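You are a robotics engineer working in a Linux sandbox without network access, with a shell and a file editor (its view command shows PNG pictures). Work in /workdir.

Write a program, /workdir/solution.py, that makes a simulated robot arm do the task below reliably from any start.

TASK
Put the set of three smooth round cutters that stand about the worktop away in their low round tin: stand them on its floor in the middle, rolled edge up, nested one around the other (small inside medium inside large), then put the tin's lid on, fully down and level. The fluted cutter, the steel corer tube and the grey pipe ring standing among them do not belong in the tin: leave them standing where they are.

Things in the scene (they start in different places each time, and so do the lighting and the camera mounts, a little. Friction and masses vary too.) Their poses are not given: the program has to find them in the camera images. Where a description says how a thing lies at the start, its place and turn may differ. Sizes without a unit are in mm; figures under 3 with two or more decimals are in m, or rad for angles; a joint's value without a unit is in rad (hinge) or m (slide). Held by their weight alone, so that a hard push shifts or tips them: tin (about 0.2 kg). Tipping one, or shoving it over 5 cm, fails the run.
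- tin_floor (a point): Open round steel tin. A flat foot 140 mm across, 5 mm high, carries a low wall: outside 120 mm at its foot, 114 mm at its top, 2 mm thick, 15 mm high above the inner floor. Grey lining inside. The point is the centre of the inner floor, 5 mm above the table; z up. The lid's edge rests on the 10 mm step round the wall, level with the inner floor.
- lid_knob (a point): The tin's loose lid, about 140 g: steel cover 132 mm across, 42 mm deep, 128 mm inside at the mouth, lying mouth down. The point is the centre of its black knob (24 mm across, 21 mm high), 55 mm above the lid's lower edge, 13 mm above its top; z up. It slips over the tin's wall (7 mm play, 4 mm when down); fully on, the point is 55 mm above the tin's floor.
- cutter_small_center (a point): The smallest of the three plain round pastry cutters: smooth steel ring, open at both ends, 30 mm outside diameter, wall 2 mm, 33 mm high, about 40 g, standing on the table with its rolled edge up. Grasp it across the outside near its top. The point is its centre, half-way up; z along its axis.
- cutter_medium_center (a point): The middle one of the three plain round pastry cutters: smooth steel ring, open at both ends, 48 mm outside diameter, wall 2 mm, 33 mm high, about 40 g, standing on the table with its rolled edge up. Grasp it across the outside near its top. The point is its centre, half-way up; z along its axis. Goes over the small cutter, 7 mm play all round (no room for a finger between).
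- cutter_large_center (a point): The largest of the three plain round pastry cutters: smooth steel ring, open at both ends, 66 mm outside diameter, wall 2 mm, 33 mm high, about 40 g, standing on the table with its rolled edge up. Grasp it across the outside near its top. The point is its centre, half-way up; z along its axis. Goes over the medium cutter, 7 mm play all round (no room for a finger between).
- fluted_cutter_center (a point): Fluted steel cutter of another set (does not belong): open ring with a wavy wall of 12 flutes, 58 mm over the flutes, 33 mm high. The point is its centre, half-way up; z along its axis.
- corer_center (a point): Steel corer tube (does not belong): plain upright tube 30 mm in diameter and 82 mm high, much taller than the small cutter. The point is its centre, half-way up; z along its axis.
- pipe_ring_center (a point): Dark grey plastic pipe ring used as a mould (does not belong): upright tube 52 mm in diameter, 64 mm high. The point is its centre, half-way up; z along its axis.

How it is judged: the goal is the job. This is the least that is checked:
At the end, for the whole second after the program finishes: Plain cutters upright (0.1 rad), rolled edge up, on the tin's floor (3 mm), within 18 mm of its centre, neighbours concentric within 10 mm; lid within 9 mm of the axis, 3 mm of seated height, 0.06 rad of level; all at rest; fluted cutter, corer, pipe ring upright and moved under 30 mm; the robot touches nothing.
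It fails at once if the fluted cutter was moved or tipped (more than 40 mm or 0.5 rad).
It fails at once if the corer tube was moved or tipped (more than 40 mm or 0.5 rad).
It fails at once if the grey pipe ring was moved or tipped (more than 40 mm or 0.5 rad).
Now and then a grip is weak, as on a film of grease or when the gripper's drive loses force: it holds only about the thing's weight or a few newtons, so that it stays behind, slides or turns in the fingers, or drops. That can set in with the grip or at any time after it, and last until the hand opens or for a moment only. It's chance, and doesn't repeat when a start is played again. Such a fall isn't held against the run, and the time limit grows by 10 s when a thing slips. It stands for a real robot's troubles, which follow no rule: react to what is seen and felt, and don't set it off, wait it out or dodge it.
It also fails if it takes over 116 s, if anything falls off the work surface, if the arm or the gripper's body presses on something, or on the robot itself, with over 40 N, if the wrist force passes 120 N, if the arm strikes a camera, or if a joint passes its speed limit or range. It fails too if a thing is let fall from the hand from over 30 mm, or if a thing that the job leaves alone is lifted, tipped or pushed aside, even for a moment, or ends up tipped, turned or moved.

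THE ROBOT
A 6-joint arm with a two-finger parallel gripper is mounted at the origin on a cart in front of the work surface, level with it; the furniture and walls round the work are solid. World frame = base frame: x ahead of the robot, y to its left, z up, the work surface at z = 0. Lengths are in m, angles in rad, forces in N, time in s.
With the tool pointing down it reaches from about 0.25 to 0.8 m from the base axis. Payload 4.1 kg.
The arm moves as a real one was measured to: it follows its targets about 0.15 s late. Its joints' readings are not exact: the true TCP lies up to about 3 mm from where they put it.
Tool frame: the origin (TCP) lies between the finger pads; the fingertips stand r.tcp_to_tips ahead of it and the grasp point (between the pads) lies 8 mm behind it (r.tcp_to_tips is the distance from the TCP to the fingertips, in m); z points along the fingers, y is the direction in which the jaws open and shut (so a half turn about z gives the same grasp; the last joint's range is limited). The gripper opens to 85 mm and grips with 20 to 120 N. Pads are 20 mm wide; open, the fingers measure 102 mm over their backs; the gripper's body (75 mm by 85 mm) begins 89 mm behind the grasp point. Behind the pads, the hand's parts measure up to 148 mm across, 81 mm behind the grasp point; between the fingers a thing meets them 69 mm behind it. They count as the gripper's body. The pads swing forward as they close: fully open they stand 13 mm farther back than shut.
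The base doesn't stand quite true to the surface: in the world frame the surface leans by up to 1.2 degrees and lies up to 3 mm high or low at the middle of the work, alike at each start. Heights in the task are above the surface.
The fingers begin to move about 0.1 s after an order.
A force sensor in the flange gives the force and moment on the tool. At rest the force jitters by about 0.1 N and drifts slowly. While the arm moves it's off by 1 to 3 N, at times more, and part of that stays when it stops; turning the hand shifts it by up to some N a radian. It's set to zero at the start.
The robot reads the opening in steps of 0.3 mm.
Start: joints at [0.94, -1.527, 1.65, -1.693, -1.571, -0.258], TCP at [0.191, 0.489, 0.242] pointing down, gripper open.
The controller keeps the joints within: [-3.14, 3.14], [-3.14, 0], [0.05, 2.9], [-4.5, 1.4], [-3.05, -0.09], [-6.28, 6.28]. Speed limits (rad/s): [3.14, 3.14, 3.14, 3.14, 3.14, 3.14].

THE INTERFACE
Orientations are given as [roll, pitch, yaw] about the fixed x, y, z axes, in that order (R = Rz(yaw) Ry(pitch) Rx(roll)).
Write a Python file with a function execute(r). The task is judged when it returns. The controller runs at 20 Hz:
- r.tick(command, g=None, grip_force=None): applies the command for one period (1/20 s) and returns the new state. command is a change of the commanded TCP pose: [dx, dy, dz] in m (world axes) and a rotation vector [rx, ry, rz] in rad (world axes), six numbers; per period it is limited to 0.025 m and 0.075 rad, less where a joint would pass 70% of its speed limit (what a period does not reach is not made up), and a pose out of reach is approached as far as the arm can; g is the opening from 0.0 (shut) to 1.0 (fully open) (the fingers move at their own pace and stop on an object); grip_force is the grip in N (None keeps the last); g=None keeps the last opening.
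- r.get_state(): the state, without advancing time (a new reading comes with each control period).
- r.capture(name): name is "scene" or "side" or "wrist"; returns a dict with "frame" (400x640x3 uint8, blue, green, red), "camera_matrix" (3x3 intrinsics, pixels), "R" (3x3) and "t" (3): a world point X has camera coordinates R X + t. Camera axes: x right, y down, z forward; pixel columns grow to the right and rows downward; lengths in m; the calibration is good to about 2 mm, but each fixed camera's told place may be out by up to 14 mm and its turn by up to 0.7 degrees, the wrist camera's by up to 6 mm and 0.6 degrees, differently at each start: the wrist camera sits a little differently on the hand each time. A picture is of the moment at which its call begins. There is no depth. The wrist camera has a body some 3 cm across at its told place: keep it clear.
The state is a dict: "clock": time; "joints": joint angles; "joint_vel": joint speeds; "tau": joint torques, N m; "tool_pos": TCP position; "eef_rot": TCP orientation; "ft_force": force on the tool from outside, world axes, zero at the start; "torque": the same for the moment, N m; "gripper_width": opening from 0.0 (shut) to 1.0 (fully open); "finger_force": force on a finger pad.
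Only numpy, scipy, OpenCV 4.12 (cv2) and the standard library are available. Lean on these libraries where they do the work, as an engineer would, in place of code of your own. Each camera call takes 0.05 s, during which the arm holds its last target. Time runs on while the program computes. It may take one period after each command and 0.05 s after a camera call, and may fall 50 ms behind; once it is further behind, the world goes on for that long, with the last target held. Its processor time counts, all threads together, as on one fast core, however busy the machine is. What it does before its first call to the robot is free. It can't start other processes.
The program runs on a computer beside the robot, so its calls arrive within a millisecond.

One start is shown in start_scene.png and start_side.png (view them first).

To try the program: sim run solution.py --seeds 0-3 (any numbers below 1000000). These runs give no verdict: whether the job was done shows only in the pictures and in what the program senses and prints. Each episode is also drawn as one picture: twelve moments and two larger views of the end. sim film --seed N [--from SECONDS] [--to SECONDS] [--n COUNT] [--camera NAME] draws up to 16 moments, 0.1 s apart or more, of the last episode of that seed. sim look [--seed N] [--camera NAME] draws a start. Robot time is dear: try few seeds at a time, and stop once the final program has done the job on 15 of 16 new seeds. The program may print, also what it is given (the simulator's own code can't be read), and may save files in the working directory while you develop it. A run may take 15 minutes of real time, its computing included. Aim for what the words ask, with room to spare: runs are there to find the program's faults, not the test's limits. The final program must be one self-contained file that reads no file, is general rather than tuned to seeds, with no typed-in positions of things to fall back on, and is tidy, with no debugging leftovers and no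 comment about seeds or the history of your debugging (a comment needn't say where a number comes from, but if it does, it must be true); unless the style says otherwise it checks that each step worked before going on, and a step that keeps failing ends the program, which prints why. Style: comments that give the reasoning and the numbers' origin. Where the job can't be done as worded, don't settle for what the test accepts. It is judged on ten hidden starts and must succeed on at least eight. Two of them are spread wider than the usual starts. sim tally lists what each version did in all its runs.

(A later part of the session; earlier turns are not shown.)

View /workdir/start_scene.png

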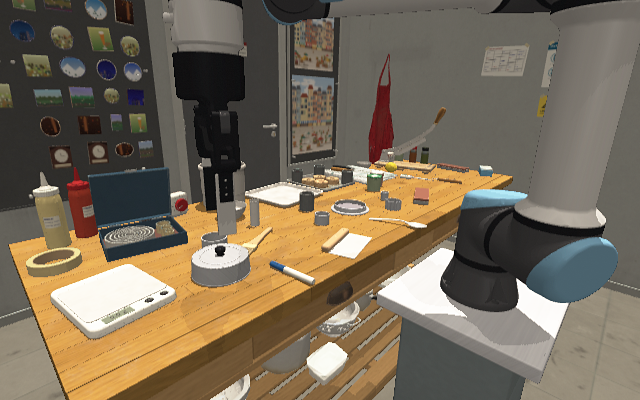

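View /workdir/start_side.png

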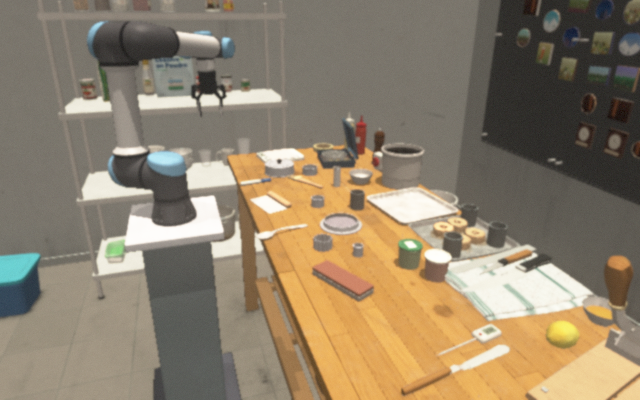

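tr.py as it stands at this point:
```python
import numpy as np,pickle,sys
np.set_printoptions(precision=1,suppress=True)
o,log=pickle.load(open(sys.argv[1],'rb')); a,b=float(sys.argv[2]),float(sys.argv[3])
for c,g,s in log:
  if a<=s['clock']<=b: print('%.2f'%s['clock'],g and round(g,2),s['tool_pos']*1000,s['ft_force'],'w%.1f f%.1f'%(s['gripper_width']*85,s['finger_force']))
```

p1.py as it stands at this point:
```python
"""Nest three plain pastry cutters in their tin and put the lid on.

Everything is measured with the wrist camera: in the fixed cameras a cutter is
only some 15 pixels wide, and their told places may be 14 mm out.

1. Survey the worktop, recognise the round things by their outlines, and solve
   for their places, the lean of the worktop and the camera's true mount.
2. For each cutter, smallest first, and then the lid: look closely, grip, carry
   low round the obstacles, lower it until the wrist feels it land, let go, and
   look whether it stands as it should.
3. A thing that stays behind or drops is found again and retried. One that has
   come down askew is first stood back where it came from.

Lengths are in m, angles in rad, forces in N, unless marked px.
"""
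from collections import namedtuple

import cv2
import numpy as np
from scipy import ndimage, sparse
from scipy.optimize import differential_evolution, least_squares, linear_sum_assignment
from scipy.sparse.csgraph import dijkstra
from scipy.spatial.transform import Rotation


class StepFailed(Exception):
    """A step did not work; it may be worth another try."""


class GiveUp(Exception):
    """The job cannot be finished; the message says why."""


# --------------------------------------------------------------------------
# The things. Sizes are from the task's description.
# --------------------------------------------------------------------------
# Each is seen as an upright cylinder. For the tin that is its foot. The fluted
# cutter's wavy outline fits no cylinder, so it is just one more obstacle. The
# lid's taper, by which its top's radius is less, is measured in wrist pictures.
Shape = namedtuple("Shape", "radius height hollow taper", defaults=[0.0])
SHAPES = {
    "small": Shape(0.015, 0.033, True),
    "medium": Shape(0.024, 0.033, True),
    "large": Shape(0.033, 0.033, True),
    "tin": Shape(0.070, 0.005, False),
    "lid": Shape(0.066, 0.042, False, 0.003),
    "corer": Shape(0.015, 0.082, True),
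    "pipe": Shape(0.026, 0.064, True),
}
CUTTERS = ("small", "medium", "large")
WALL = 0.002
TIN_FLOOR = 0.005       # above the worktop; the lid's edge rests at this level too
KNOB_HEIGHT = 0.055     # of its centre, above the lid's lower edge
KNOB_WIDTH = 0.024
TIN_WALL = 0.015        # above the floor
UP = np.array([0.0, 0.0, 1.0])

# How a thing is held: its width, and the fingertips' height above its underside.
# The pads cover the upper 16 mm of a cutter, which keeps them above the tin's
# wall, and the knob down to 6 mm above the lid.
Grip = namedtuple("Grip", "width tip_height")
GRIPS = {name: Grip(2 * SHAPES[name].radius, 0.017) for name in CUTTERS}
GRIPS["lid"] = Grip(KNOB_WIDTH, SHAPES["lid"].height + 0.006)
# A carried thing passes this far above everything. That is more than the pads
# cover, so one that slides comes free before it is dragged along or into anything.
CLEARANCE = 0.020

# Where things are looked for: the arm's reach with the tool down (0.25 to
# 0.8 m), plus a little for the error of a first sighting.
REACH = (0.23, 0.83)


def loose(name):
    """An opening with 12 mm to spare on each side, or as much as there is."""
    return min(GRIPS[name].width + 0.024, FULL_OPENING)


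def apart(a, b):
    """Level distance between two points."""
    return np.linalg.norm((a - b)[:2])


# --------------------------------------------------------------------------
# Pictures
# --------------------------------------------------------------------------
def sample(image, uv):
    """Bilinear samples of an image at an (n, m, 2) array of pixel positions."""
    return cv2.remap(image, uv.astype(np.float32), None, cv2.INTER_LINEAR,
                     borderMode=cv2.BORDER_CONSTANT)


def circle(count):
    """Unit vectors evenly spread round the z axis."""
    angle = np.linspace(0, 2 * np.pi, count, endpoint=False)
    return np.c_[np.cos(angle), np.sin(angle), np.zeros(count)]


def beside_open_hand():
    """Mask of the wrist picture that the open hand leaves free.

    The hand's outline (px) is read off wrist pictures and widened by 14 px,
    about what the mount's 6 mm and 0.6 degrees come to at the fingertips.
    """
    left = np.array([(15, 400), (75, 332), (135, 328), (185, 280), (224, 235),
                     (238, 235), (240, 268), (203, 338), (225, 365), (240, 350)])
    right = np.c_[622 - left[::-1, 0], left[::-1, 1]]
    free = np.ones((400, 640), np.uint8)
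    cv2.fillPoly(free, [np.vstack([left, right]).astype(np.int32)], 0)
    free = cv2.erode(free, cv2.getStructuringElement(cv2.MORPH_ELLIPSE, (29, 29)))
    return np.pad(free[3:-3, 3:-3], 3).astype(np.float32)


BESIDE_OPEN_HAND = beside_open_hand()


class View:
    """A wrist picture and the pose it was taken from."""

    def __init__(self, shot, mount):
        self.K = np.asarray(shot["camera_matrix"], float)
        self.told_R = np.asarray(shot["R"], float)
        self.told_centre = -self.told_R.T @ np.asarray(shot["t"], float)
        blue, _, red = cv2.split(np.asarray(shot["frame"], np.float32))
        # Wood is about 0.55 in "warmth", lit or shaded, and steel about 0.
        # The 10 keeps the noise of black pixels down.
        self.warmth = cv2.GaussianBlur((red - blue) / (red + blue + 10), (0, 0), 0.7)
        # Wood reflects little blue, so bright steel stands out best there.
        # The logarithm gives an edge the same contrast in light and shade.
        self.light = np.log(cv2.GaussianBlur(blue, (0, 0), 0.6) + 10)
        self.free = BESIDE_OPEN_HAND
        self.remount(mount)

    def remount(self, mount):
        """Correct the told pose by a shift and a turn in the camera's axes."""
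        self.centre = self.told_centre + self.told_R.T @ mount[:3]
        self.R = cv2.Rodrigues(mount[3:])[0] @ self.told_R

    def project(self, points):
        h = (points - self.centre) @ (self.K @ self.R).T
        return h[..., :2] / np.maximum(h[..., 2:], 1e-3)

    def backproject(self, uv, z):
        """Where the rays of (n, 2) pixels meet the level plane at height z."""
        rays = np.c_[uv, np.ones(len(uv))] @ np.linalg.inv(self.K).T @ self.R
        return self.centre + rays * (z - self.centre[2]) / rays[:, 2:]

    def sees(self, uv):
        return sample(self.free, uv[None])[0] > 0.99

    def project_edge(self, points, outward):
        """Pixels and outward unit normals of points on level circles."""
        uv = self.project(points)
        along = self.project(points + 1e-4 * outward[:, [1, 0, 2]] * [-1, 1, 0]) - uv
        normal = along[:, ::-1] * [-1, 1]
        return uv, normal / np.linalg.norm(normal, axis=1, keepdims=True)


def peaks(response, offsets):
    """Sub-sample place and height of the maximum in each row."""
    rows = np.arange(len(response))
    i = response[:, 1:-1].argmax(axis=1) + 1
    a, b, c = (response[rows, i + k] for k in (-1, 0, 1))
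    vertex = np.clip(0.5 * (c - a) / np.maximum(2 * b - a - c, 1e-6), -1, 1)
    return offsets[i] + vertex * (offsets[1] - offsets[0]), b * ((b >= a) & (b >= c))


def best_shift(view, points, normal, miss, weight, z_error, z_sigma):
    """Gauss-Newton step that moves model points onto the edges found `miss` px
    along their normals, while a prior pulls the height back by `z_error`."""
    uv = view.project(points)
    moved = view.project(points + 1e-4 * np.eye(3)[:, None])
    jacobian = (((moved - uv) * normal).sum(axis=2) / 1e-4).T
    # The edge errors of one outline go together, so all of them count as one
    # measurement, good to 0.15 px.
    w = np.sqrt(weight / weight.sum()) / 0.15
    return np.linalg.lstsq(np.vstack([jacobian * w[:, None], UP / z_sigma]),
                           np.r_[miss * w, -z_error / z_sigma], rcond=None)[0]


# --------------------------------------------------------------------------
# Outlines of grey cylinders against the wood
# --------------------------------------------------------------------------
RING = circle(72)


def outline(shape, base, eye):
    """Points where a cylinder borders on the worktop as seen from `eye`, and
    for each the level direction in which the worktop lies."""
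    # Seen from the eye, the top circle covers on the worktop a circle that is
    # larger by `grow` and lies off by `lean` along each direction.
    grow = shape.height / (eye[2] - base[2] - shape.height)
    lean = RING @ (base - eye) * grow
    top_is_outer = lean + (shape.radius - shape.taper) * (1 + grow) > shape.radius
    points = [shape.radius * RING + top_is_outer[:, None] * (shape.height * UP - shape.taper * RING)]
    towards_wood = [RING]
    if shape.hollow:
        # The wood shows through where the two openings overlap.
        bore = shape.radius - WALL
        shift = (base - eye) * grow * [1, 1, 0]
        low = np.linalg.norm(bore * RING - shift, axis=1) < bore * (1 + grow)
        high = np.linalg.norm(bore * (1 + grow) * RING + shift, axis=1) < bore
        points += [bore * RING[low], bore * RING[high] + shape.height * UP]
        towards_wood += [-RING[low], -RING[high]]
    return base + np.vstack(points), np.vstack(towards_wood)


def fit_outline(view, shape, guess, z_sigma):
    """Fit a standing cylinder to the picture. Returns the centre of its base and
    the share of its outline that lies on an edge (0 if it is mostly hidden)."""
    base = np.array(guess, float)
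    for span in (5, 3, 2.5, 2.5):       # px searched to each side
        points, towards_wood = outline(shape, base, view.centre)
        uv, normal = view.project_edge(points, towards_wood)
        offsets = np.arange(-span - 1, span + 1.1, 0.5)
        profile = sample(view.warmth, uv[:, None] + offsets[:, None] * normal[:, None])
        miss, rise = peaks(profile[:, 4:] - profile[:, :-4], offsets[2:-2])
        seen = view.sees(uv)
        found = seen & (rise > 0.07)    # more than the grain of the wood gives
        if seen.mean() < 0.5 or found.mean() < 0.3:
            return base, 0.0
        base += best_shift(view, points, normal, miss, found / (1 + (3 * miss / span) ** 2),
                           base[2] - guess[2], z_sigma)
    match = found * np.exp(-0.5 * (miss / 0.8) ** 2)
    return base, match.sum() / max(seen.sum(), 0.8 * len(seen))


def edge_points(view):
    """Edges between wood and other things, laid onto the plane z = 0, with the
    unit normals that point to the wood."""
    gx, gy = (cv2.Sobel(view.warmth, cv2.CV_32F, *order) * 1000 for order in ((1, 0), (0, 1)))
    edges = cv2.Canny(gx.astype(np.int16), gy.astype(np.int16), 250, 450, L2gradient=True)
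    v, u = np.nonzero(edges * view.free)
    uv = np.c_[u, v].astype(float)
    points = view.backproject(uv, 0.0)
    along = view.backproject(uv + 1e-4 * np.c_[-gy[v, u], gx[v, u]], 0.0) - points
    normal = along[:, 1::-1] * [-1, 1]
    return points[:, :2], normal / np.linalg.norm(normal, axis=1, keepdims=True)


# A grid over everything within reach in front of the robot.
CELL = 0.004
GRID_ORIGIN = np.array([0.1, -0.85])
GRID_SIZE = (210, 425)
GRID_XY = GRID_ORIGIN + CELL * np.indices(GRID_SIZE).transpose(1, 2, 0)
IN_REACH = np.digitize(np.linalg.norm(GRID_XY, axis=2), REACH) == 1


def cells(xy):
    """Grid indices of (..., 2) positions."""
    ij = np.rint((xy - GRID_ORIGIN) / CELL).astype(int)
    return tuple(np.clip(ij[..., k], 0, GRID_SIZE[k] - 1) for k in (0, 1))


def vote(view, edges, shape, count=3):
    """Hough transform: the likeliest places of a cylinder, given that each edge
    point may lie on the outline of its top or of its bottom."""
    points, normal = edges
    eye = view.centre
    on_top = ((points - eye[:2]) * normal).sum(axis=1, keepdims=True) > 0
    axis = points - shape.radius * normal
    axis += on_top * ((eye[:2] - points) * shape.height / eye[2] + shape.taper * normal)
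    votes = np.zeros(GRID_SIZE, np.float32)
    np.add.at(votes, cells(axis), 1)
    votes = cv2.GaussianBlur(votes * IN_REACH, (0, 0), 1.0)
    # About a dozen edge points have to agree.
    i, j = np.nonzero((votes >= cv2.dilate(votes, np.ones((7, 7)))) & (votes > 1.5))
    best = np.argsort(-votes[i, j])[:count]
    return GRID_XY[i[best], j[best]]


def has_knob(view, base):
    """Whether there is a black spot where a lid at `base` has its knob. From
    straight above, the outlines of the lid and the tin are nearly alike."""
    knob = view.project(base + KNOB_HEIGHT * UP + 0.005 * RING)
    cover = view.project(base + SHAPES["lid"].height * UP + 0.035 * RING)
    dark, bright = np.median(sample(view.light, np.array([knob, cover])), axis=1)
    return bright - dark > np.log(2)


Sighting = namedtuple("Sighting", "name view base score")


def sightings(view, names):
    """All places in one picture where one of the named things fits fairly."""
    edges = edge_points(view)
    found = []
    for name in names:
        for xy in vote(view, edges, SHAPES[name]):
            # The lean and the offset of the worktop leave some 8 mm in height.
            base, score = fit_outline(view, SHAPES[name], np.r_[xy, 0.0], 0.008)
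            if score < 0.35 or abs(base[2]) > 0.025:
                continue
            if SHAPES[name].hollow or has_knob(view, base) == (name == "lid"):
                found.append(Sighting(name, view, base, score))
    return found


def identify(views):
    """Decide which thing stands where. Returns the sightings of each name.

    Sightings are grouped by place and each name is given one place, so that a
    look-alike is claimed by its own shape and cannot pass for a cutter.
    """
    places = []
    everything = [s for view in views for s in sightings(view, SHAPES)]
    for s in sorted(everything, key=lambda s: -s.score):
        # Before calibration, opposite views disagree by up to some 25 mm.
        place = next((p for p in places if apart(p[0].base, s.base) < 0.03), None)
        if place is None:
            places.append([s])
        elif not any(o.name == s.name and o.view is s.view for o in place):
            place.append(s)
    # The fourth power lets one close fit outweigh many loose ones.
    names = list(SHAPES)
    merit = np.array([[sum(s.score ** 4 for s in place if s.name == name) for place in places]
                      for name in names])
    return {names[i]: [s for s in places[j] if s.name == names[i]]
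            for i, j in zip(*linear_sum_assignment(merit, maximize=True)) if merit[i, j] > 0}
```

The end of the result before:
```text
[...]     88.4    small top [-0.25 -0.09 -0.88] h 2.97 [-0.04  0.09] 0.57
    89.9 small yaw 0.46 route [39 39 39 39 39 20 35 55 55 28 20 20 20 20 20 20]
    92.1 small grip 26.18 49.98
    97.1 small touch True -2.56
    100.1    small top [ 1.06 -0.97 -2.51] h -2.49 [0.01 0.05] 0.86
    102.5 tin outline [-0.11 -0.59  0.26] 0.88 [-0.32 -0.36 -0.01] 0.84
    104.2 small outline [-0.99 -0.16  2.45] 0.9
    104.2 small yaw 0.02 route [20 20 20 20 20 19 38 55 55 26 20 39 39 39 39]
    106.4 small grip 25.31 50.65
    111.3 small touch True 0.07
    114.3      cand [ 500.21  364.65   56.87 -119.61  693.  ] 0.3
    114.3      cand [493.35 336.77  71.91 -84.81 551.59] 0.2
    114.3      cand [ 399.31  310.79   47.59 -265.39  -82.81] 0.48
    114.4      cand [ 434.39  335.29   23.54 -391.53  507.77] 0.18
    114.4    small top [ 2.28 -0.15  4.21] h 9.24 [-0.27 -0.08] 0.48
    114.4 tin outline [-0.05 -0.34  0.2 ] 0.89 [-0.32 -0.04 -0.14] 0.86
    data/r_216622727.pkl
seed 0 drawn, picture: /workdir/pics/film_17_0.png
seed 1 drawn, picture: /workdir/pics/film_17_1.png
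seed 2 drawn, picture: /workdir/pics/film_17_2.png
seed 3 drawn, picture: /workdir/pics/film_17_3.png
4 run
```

```bash
cd /workdir; cat > t4.py <<'E'
import cv2,numpy as np,pickle
im=[]
for f,ts in (('216622727',(24.3,36.7,53.1,114.2)),('216626570',(25,46.1,57.4,35)),('216615156',(37.7,49.5,109,98))):
  o,_=pickle.load(open(f'data/r_{f}.pkl','rb'))
  for t in ts:
    c=min(o,key=lambda c:abs(c['s']['clock']-t)); im.append(cv2.resize(c['frame'][90:310,190:440],(480,422),interpolation=cv2.INTER_CUBIC))
cv2.imwrite('m.png',np.vstack([np.hstack(im[i:i+4]) for i in range(0,len(im),4)]))
E
python3 t4.py; cat > ff.py <<'E'
import numpy as np,pickle,sys
for f in sys.argv[1:]:
  o,log=pickle.load(open(f,'rb')); g0=1;seg=[];out=[]
  for c,g,s in log:
    if g is not None: g0=g
    if g0==0 and g is None: seg.append((s['clock'],s['finger_force'],s['gripper_width']*85))
    elif seg: a=np.array(seg);out.append('%.0f:f%.0f-%.0f dw%.1f'%(a[0,0],a[:,1].min(),a[:,1].max(),np.ptp(a[:,2])));seg=[]
  print(f,' | '.join(out))
E
python3 ff.py data/r_*
```

View /workdir/m.png

```text
data/r_214919080.pkl 16:f50-51 dw0.0 | 26:f52-53 dw0.0 | 37:f54-56 dw0.3
data/r_214922775.pkl 17:f50-51 dw0.0 | 27:f50-52 dw0.3 | 37:f6-55 dw3.7
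data/r_216480613.pkl 17:f51-52 dw0.0 | 29:f51-52 dw0.0 | 41:f52-55 dw0.3 | 55:f50-51 dw0.0
data/r_216615156.pkl 17:f50-51 dw0.0 | 28:f51-52 dw0.0 | 42:f51-56 dw0.3 | 52:f53-56 dw0.0 | 65:f51-55 dw0.3 | 76:f53-56 dw0.0 | 89:f51-55 dw0.3 | 100:f50-51 dw0.0
data/r_216622727.pkl 16:f50-51 dw0.0 | 28:f51-53 dw0.0 | 42:f53-56 dw0.3 | 59:f51-56 dw0.3 | 78:f49-52 dw0.3 | 92:f49-51 dw0.0 | 106:f50-51 dw0.0
data/r_216626570.pkl 18:f50-52 dw0.0 | 29:f51-52 dw0.0 | 39:f51-52 dw0.0 | 49:f5-47 dw2.6 | 63:f51-51 dw0.0 | 73:f51-53 dw0.0 | 84:f50-51 dw0.0 | 98:f51-51 dw0.0 | 107:f1-58 dw4.3
```

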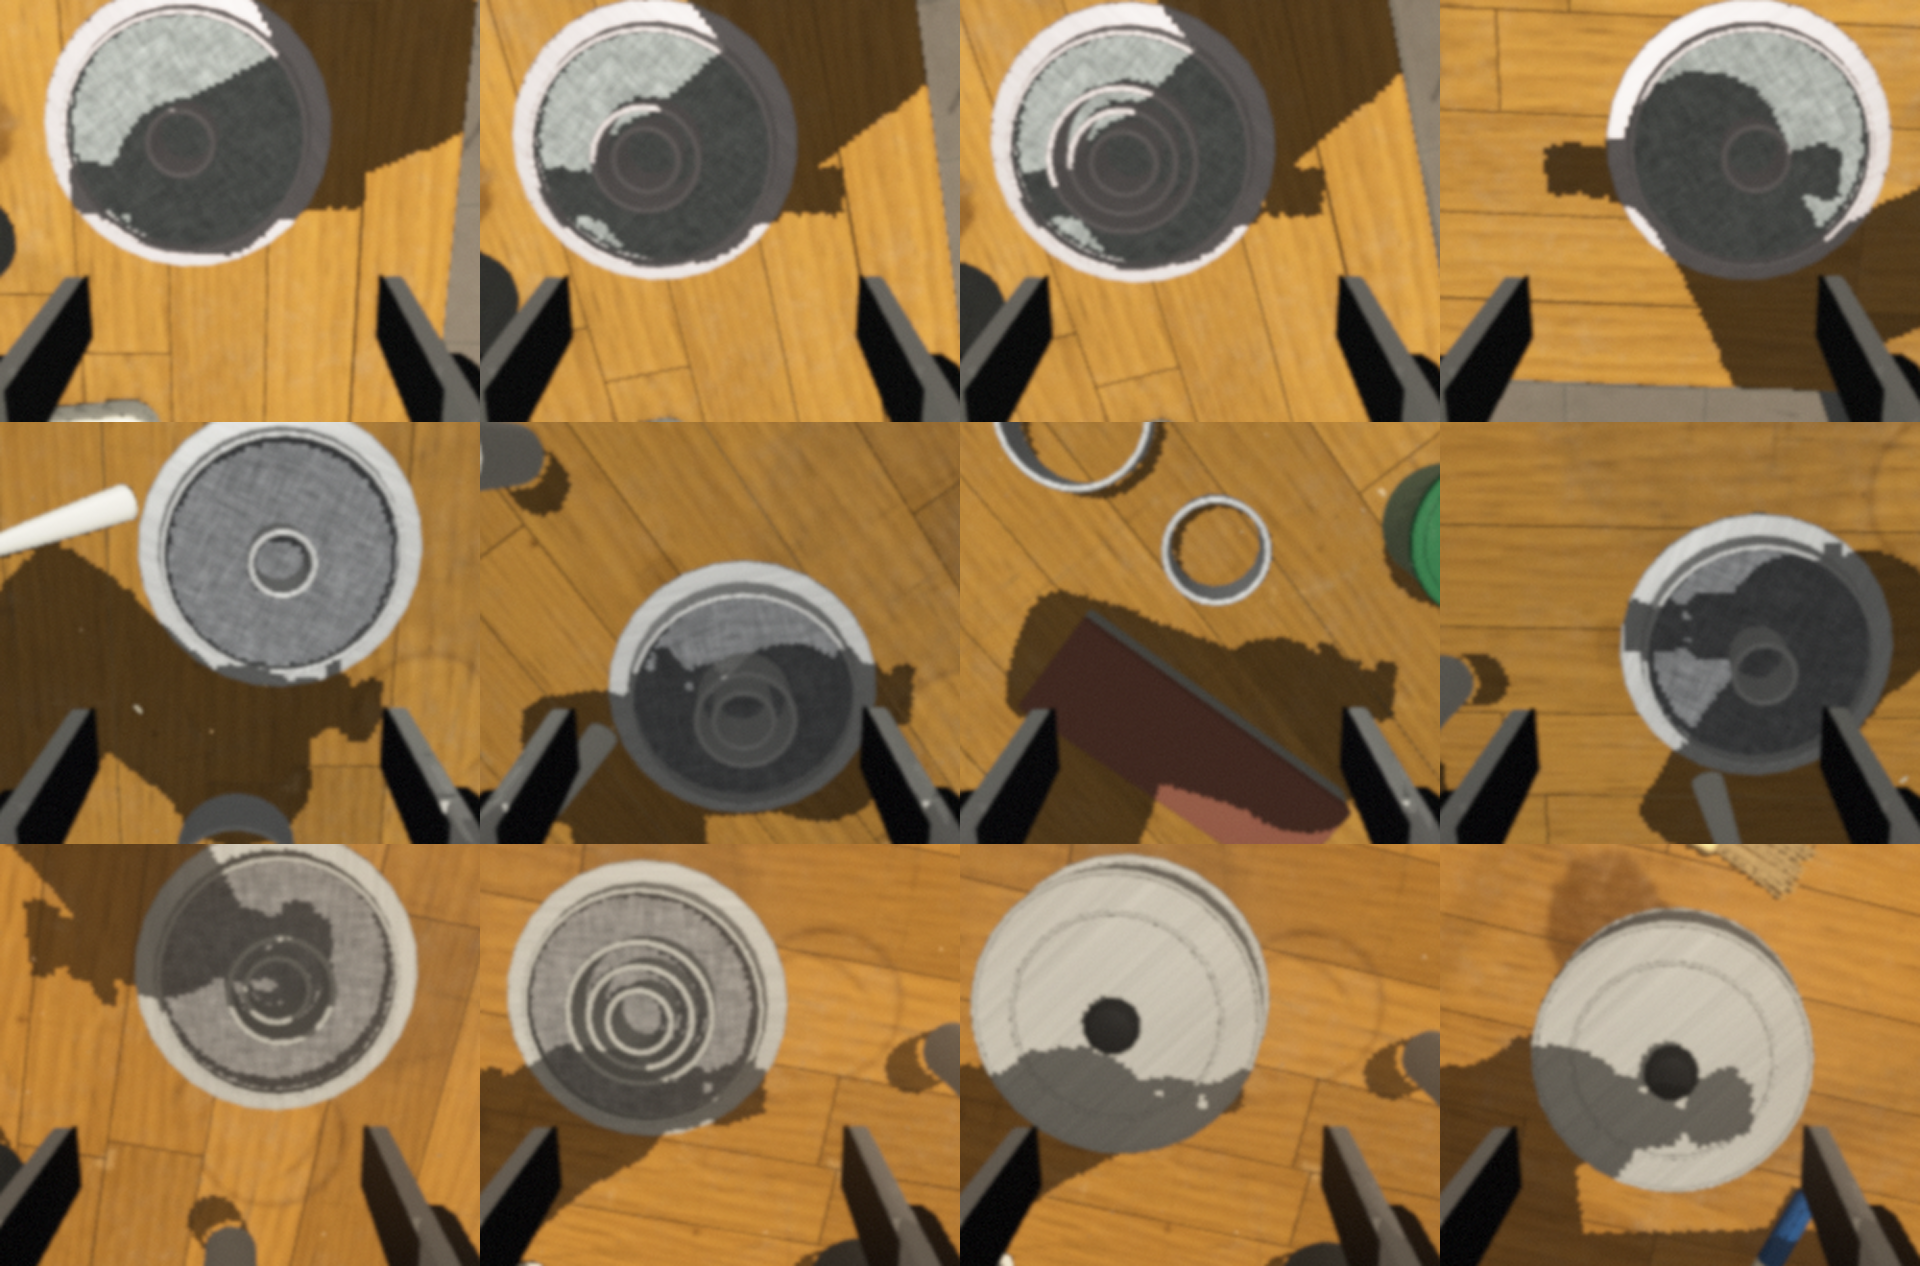

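```bash
cd /workdir; python3 tr.py data/r_214922775.pkl 36.6 41.1 | awk 'NR%4==0'; echo; python3 tr.py data/r_216626570.pkl 48.8 55 | awk 'NR%6==0'; echo;  python3 tr.py data/r_216626570.pkl 107.3 112.3 | awk 'NR%2==0'
cat > t5.py <<'E'
import pickle,sys
src=open('p1.py').read()+open('p2.py').read()+open('p3.py').read()
cases=[('216622727',[(24.4,1),(36.8,2),(53.2,3),(74.3,2),(88.2,1),(102.5,0),(114.3,1)]),('216626570',[(25,1),(35,1),(46.2,2),(59.6,1)]),('216615156',[(23.8,1),(37.8,2),(49.6,3),(61.9,2)]),('216480613',[(25.4,1),(36.2,2),(51,3)])]
for ch,div,blur in (('blue',.15,.6),('grey',.15,.6),('grey',.06,.6),('grey',.04,.6),('blue',.06,.6)):
  s=src.replace('/ 0.15\n        else',f'/ {div}\n        else')
  if ch=='grey': s=s.replace('GaussianBlur(blue,','GaussianBlur((blue+_+red)/3,')
  exec(s); T=[];F=[];FT=[];Z=[];TT=[]
  for f,ts in cases:
    o,_=pickle.load(open(f'data/r_{f}.pkl','rb'))
    m,pl,B,_=calibrate(identify([View(c,np.zeros(6)) for c in o[:9]]))
    for t,k in ts:
      V=[View(c,m) for c in o if c['s']['clock']<t+.1][-2:]
      for i,n in enumerate(CUTTERS):
        c=B['tin']+.038*UP
        p,sc=fit_top(V,n,c,.005,.007,0); (T if i<k else F).append(sc)
        if i<k: Z.append((p[2]-c[2])*1000); TT.append(fit_top(V,n,c,.004,.03,.7)[1]-sc)
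        else: FT.append(max(fit_top(V,n,q,.004,.03,.7)[1] for q in top_candidates(V[0],n,c+.01*UP)))
  print(ch,div,'true',np.sort(T)[:5].round(2),'false',np.sort(F)[-4:].round(2),'false tilted',np.sort(FT)[-4:].round(2),'z',np.mean(Z).round(1),np.std(Z).round(1),'free gain',np.sort(TT)[[0,1,2,3,4,-1]].round(2))
E
python3 t5.py
```

```text
36.79 0.0 [584.4  35.1  19.7] [ 1.8 -3.3 14. ] w63.0 f51.9
37.04 None [584.1  35.1  20. ] [ 2.7 -4.2  2.3] w63.0 f54.0
37.24 None [583.9  35.2  26.3] [ 1.5 -3.2  0.1] w62.7 f54.6
37.44 None [584.4  35.1  33.6] [ 1.8 -3.7 -0.1] w62.7 f54.6
37.69 None [584.2  35.5  34.8] [ 2.6 -4.8 -0.5] w62.7 f54.6
37.89 None [582.4  48.7  37.5] [ 2.3 -4.8 -1.6] w62.7 f54.5
38.09 None [583.4  80.7  52.7] [ 1.6 -3.7 -0.9] w66.4 f7.3
38.29 None [587.7 118.5  67.7] [ 2.8 -4.5 -0.1] w66.4 f6.1
38.49 None [588.9 159.4  73.5] [ 3.1 -4.  -0.5] w66.4 f6.1
38.69 None [587.9 188.2  74.1] [ 2.  -3.  -0.2] w66.4 f6.1
38.89 None [587.4 194.6  74.2] [ 2.4 -4.1 -0.6] w66.4 f6.1
39.14 None [587.4 195.   74.2] [ 2.3 -3.9 -0.3] w66.4 f6.1
39.34 None [587.4 195.   69.6] [ 1.3 -3.1 -0.1] w66.4 f6.1
39.54 None [587.4 195.   61.8] [ 2.2 -3.6  0.3] w66.4 f6.1
39.74 None [587.4 195.   53.8] [ 1.4 -3.4 -0.1] w66.4 f6.1
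39.94 None [587.4 195.   45.8] [ 2.3 -3.5  0.6] w66.4 f6.3
40.14 None [587.4 195.   37.8] [ 2.8 -3.6 -0.4] w66.4 f6.3
40.34 None [587.3 195.   30.8] [ 1.9 -4.  -0.2] w66.4 f6.3
40.54 None [587.4 195.   27.8] [ 2.6 -3.7  0.1] w66.4 f6.3
40.74 None [587.4 195.   25.3] [ 2.3 -3.5  0.9] w66.4 f6.4
40.94 1.0 [588.3 195.1  25. ] [-0.3 -4.1 18.7] w63.3 f52.2

49.08 None [ 495.1 -210.3   26.7] [ 2.4 -1.3  5.5] w43.7 f47.0
49.38 None [ 494.7 -210.    35.5] [ 1.5 -0.2 -1.3] w46.3 f4.8
49.68 None [ 495.1 -210.2   61.7] [ 0.9 -0.2 -0.4] w46.3 f4.8
49.98 None [ 495.3 -210.4   79.9] [ 0.9 -0.  -0.3] w46.3 f4.8
50.28 None [ 494.6 -214.3   81.4] [ 1.8  0.4 -0.9] w46.3 f4.8
50.58 None [ 491.7 -255.8   77.6] [ 1.7 -0.1  0.4] w46.3 f4.8
50.88 None [ 485.5 -307.2   74.4] [-0.   0.9 -0.7] w46.3 f4.8
51.18 None [ 484.7 -364.3   79.6] [1.3 0.  0.1] w46.3 f4.9
51.48 None [ 484.7 -423.5   80.1] [ 1.4  0.5 -2.3] w46.3 f4.9
51.78 None [ 485.5 -457.7   93.3] [ 1.5 -0.4 -0.5] w46.3 f4.9
52.08 None [ 485.6 -460.7   94. ] [ 0.7 -0.1 -0.7] w46.3 f4.9
52.38 None [ 485.6 -460.8   86.6] [ 0.6 -0.8 -0.5] w46.3 f4.9
52.68 None [ 485.6 -460.8   73.3] [ 1.6 -0.6 -0.6] w46.3 f4.9
52.98 None [ 485.6 -460.8   59.8] [ 1.2 -0.7  0.3] w46.3 f4.9
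53.28 None [ 485.6 -460.8   46.3] [ 1.5 -0.8 -0.1] w46.3 f4.9
53.58 None [ 485.6 -460.7   33.1] [ 0.8 -0.2 -1.4] w46.3 f4.9
53.88 None [ 485.6 -460.7   27.9] [ 1.2 -0.5 -0.3] w46.3 f4.9
54.18 None [ 485.6 -460.7   24.3] [ 1.1 -0.6  0.4] w46.3 f4.9
54.48 None [ 485.6 -460.7   20.7] [ 1.4 -0.1 -0.1] w46.3 f4.9
54.78 0.85 [ 485.6 -460.7   19.8] [ 1.3 -0.1 -0.1] w46.3 f4.9

107.38 0.0 [ 486.4 -461.2   24.7] [ 1.  -0.1  6.9] w43.1 f52.0
107.48 None [ 486.4 -461.2   24.6] [ 1.3 -0.1  5.3] w43.1 f51.4
107.58 None [ 486.1 -460.8   24.8] [ 0.4 -0.1 -0.9] w46.3 f5.8
107.68 None [ 486.1 -460.8   27.7] [ 0.8  0.1 -0.3] w42.3 f56.7
107.78 None [ 486.1 -460.8   33.4] [ 0.8 -0.3 -1.1] w42.3 f56.7
107.88 None [ 486.2 -460.9   41.6] [ 1.3 -0.5 -0.9] w42.3 f56.7
107.98 None [ 486.2 -461.    50.7] [ 1.  -0.7 -1.1] w42.3 f56.7
108.08 None [ 486.3 -461.    60. ] [ 1.5 -0.3 -1.3] w42.3 f56.7
108.18 None [ 486.3 -461.1   69.3] [ 0.9  0.1 -0.2] w42.3 f56.7
108.28 None [ 486.4 -461.2   78.5] [ 1.2  0.  -0.7] w42.3 f56.7
108.38 None [ 486.4 -461.2   86.2] [ 1.1 -0.1 -0.2] w42.3 f56.7
108.48 None [ 486.5 -461.3   91.2] [ 0.7  0.3 -0.6] w42.3 f56.7
108.58 None [ 486.5 -461.2   93.4] [ 0.7 -0.8 -0.9] w42.3 f56.7
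108.68 None [ 486.4 -461.2   93.9] [ 1.1 -1.  -0.6] w42.3 f56.7
108.78 None [ 486.1 -459.5   94. ] [ 0.9 -1.2 -0.5] w42.3 f56.7
108.88 None [ 485.7 -454.    92.7] [ 1.2 -1.2  0.8] w42.3 f56.7
108.98 None [ 485.1 -444.1   86.1] [ 0.9 -0.5 -1.3] w42.3 f56.7
109.08 None [ 484.6 -428.1   81.2] [ 0.7 -0.9 -1.2] w42.3 f56.7
109.18 None [ 484.5 -409.3   79.9] [ 0.7 -0.1  0.6] w42.3 f56.7
109.28 None [ 484.5 -389.7   79.8] [ 1.3 -0.6 -0.3] w42.3 f56.7
109.38 None [ 484.5 -369.8   79.8] [ 1.6  0.2 -1.1] w42.3 f56.7
109.48 None [ 484.5 -349.8   79.9] [ 1.5 -0.8 -0.4] w42.3 f56.7
109.58 None [ 484.8 -330.1   79.7] [1.  0.  0.4] w42.3 f56.7
109.68 None [ 485.8 -312.4   74.4] [ 1.4 -1.1  0.3] w42.3 f56.7
109.78 None [ 487.5 -294.3   68.8] [ 0.4 -0.9 -1.2] w42.3 f56.6
109.88 None [ 489.6 -276.7   71.1] [ 1.1 -0.1 -1.6] w42.3 f56.6
109.98 None [ 491.5 -260.4   78.6] [ 1.7 -1.2 -0.2] w42.3 f56.7
110.08 None [ 492.6 -242.3   81.9] [ 1.  -0.  -0.3] w42.3 f56.7
110.18 None [ 493.4 -226.4   82.8] [ 0.5  0.1 -1.3] w42.3 f56.7
110.28 None [ 494.2 -216.    83.1] [ 1.9  0.8 -0.8] w42.3 f56.7
110.38 None [ 494.7 -211.4   83.2] [ 1.3  0.1 -0.4] w42.3 f56.7
110.48 None [ 494.8 -210.1   83.1] [ 1.   0.2 -1. ] w42.3 f56.7
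110.58 None [ 494.8 -209.8   83.1] [ 1.2 -0.4 -0.9] w42.3 f56.7
110.68 None [ 494.8 -209.7   83.1] [ 1.1 -0.1 -0.4] w42.3 f56.7
110.78 None [ 494.9 -209.7   81.5] [ 1.4 -0.5  0. ] w42.3 f56.7
110.88 None [ 494.8 -209.7   77.9] [ 1.1  0.2 -0.2] w42.3 f56.7
110.98 None [ 494.8 -209.7   73.6] [ 1.2 -0.3 -0.2] w42.3 f56.7
111.08 None [ 494.8 -209.7   69.1] [ 0.8  0.4 -0.4] w42.3 f56.7
111.18 None [ 494.8 -209.7   64.6] [ 0.7  0.1 -0.7] w42.3 f56.7
111.28 None [ 494.8 -209.7   60.1] [ 0.9 -0.1 -0.9] w42.3 f56.7
111.38 None [ 494.8 -209.7   55.6] [ 0.9 -0.5 -0.1] w42.3 f56.7
111.48 None [ 494.8 -209.7   51.1] [ 1.1 -0.1  0.1] w42.3 f56.7
111.58 None [ 494.8 -209.7   46.6] [ 0.6 -0.1 -0. ] w42.3 f56.7
111.68 None [ 494.8 -209.7   42.2] [ 1.2 -0.6 -0.8] w42.3 f56.7
111.78 None [ 494.7 -209.6   38.8] [ 0.6  0.4 -0.7] w42.3 f56.7
111.88 None [ 494.8 -209.7   37. ] [ 0.9  0.3 -0.4] w42.3 f56.7
111.98 None [ 494.8 -209.7   35.6] [ 0.8  0.3 -0.6] w42.3 f56.7
112.08 None [ 494.8 -209.7   34.4] [-0.3  1.6  8.3] w42.3 f57.4
112.18 0.85 [ 495.1 -209.9   34.4] [-0.4  1.6 10.3] w42.3 f57.5
112.28 0.85 [ 494.9 -209.7   34.4] [1.4 0.5 0.7] w48.3 f0.0
blue 0.15 true [0.47 0.5  0.55 0.55 0.56] false [0.12 0.16 0.19 0.21] false tilted [0.31 0.31 0.32 0.37] z -1.3 1.3 free gain [-0.15 -0.01 -0.    0.    0.    0.02]
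grey 0.15 true [0.48 0.51 0.56 0.57 0.57] false [0.13 0.17 0.19 0.21] false tilted [0.31 0.32 0.34 0.35] z -1.3 1.3 free gain [-0.14 -0.   -0.    0.    0.    0.02]
grey 0.06 true [0.71 0.74 0.78 0.8  0.81] false [0.18 0.24 0.25 0.26] false tilted [0.41 0.42 0.42 0.45] z -1.3 1.6 free gain [-0.05 -0.   -0.   -0.   -0.    0.05]
grey 0.04 true [0.75 0.77 0.83 0.83 0.84] false [0.21 0.26 0.28 0.28] false tilted [0.45 0.45 0.45 0.48] z -0.9 1.8 free gain [-0.02 -0.   -0.   -0.   -0.    0.07]
blue 0.06 true [0.7  0.74 0.77 0.8  0.8 ] false [0.18 0.24 0.25 0.25] false tilted [0.42 0.42 0.42 0.44] z -1.1 1.6 free gain [-0.06 -0.   -0.   -0.   -0.    0.05]
```

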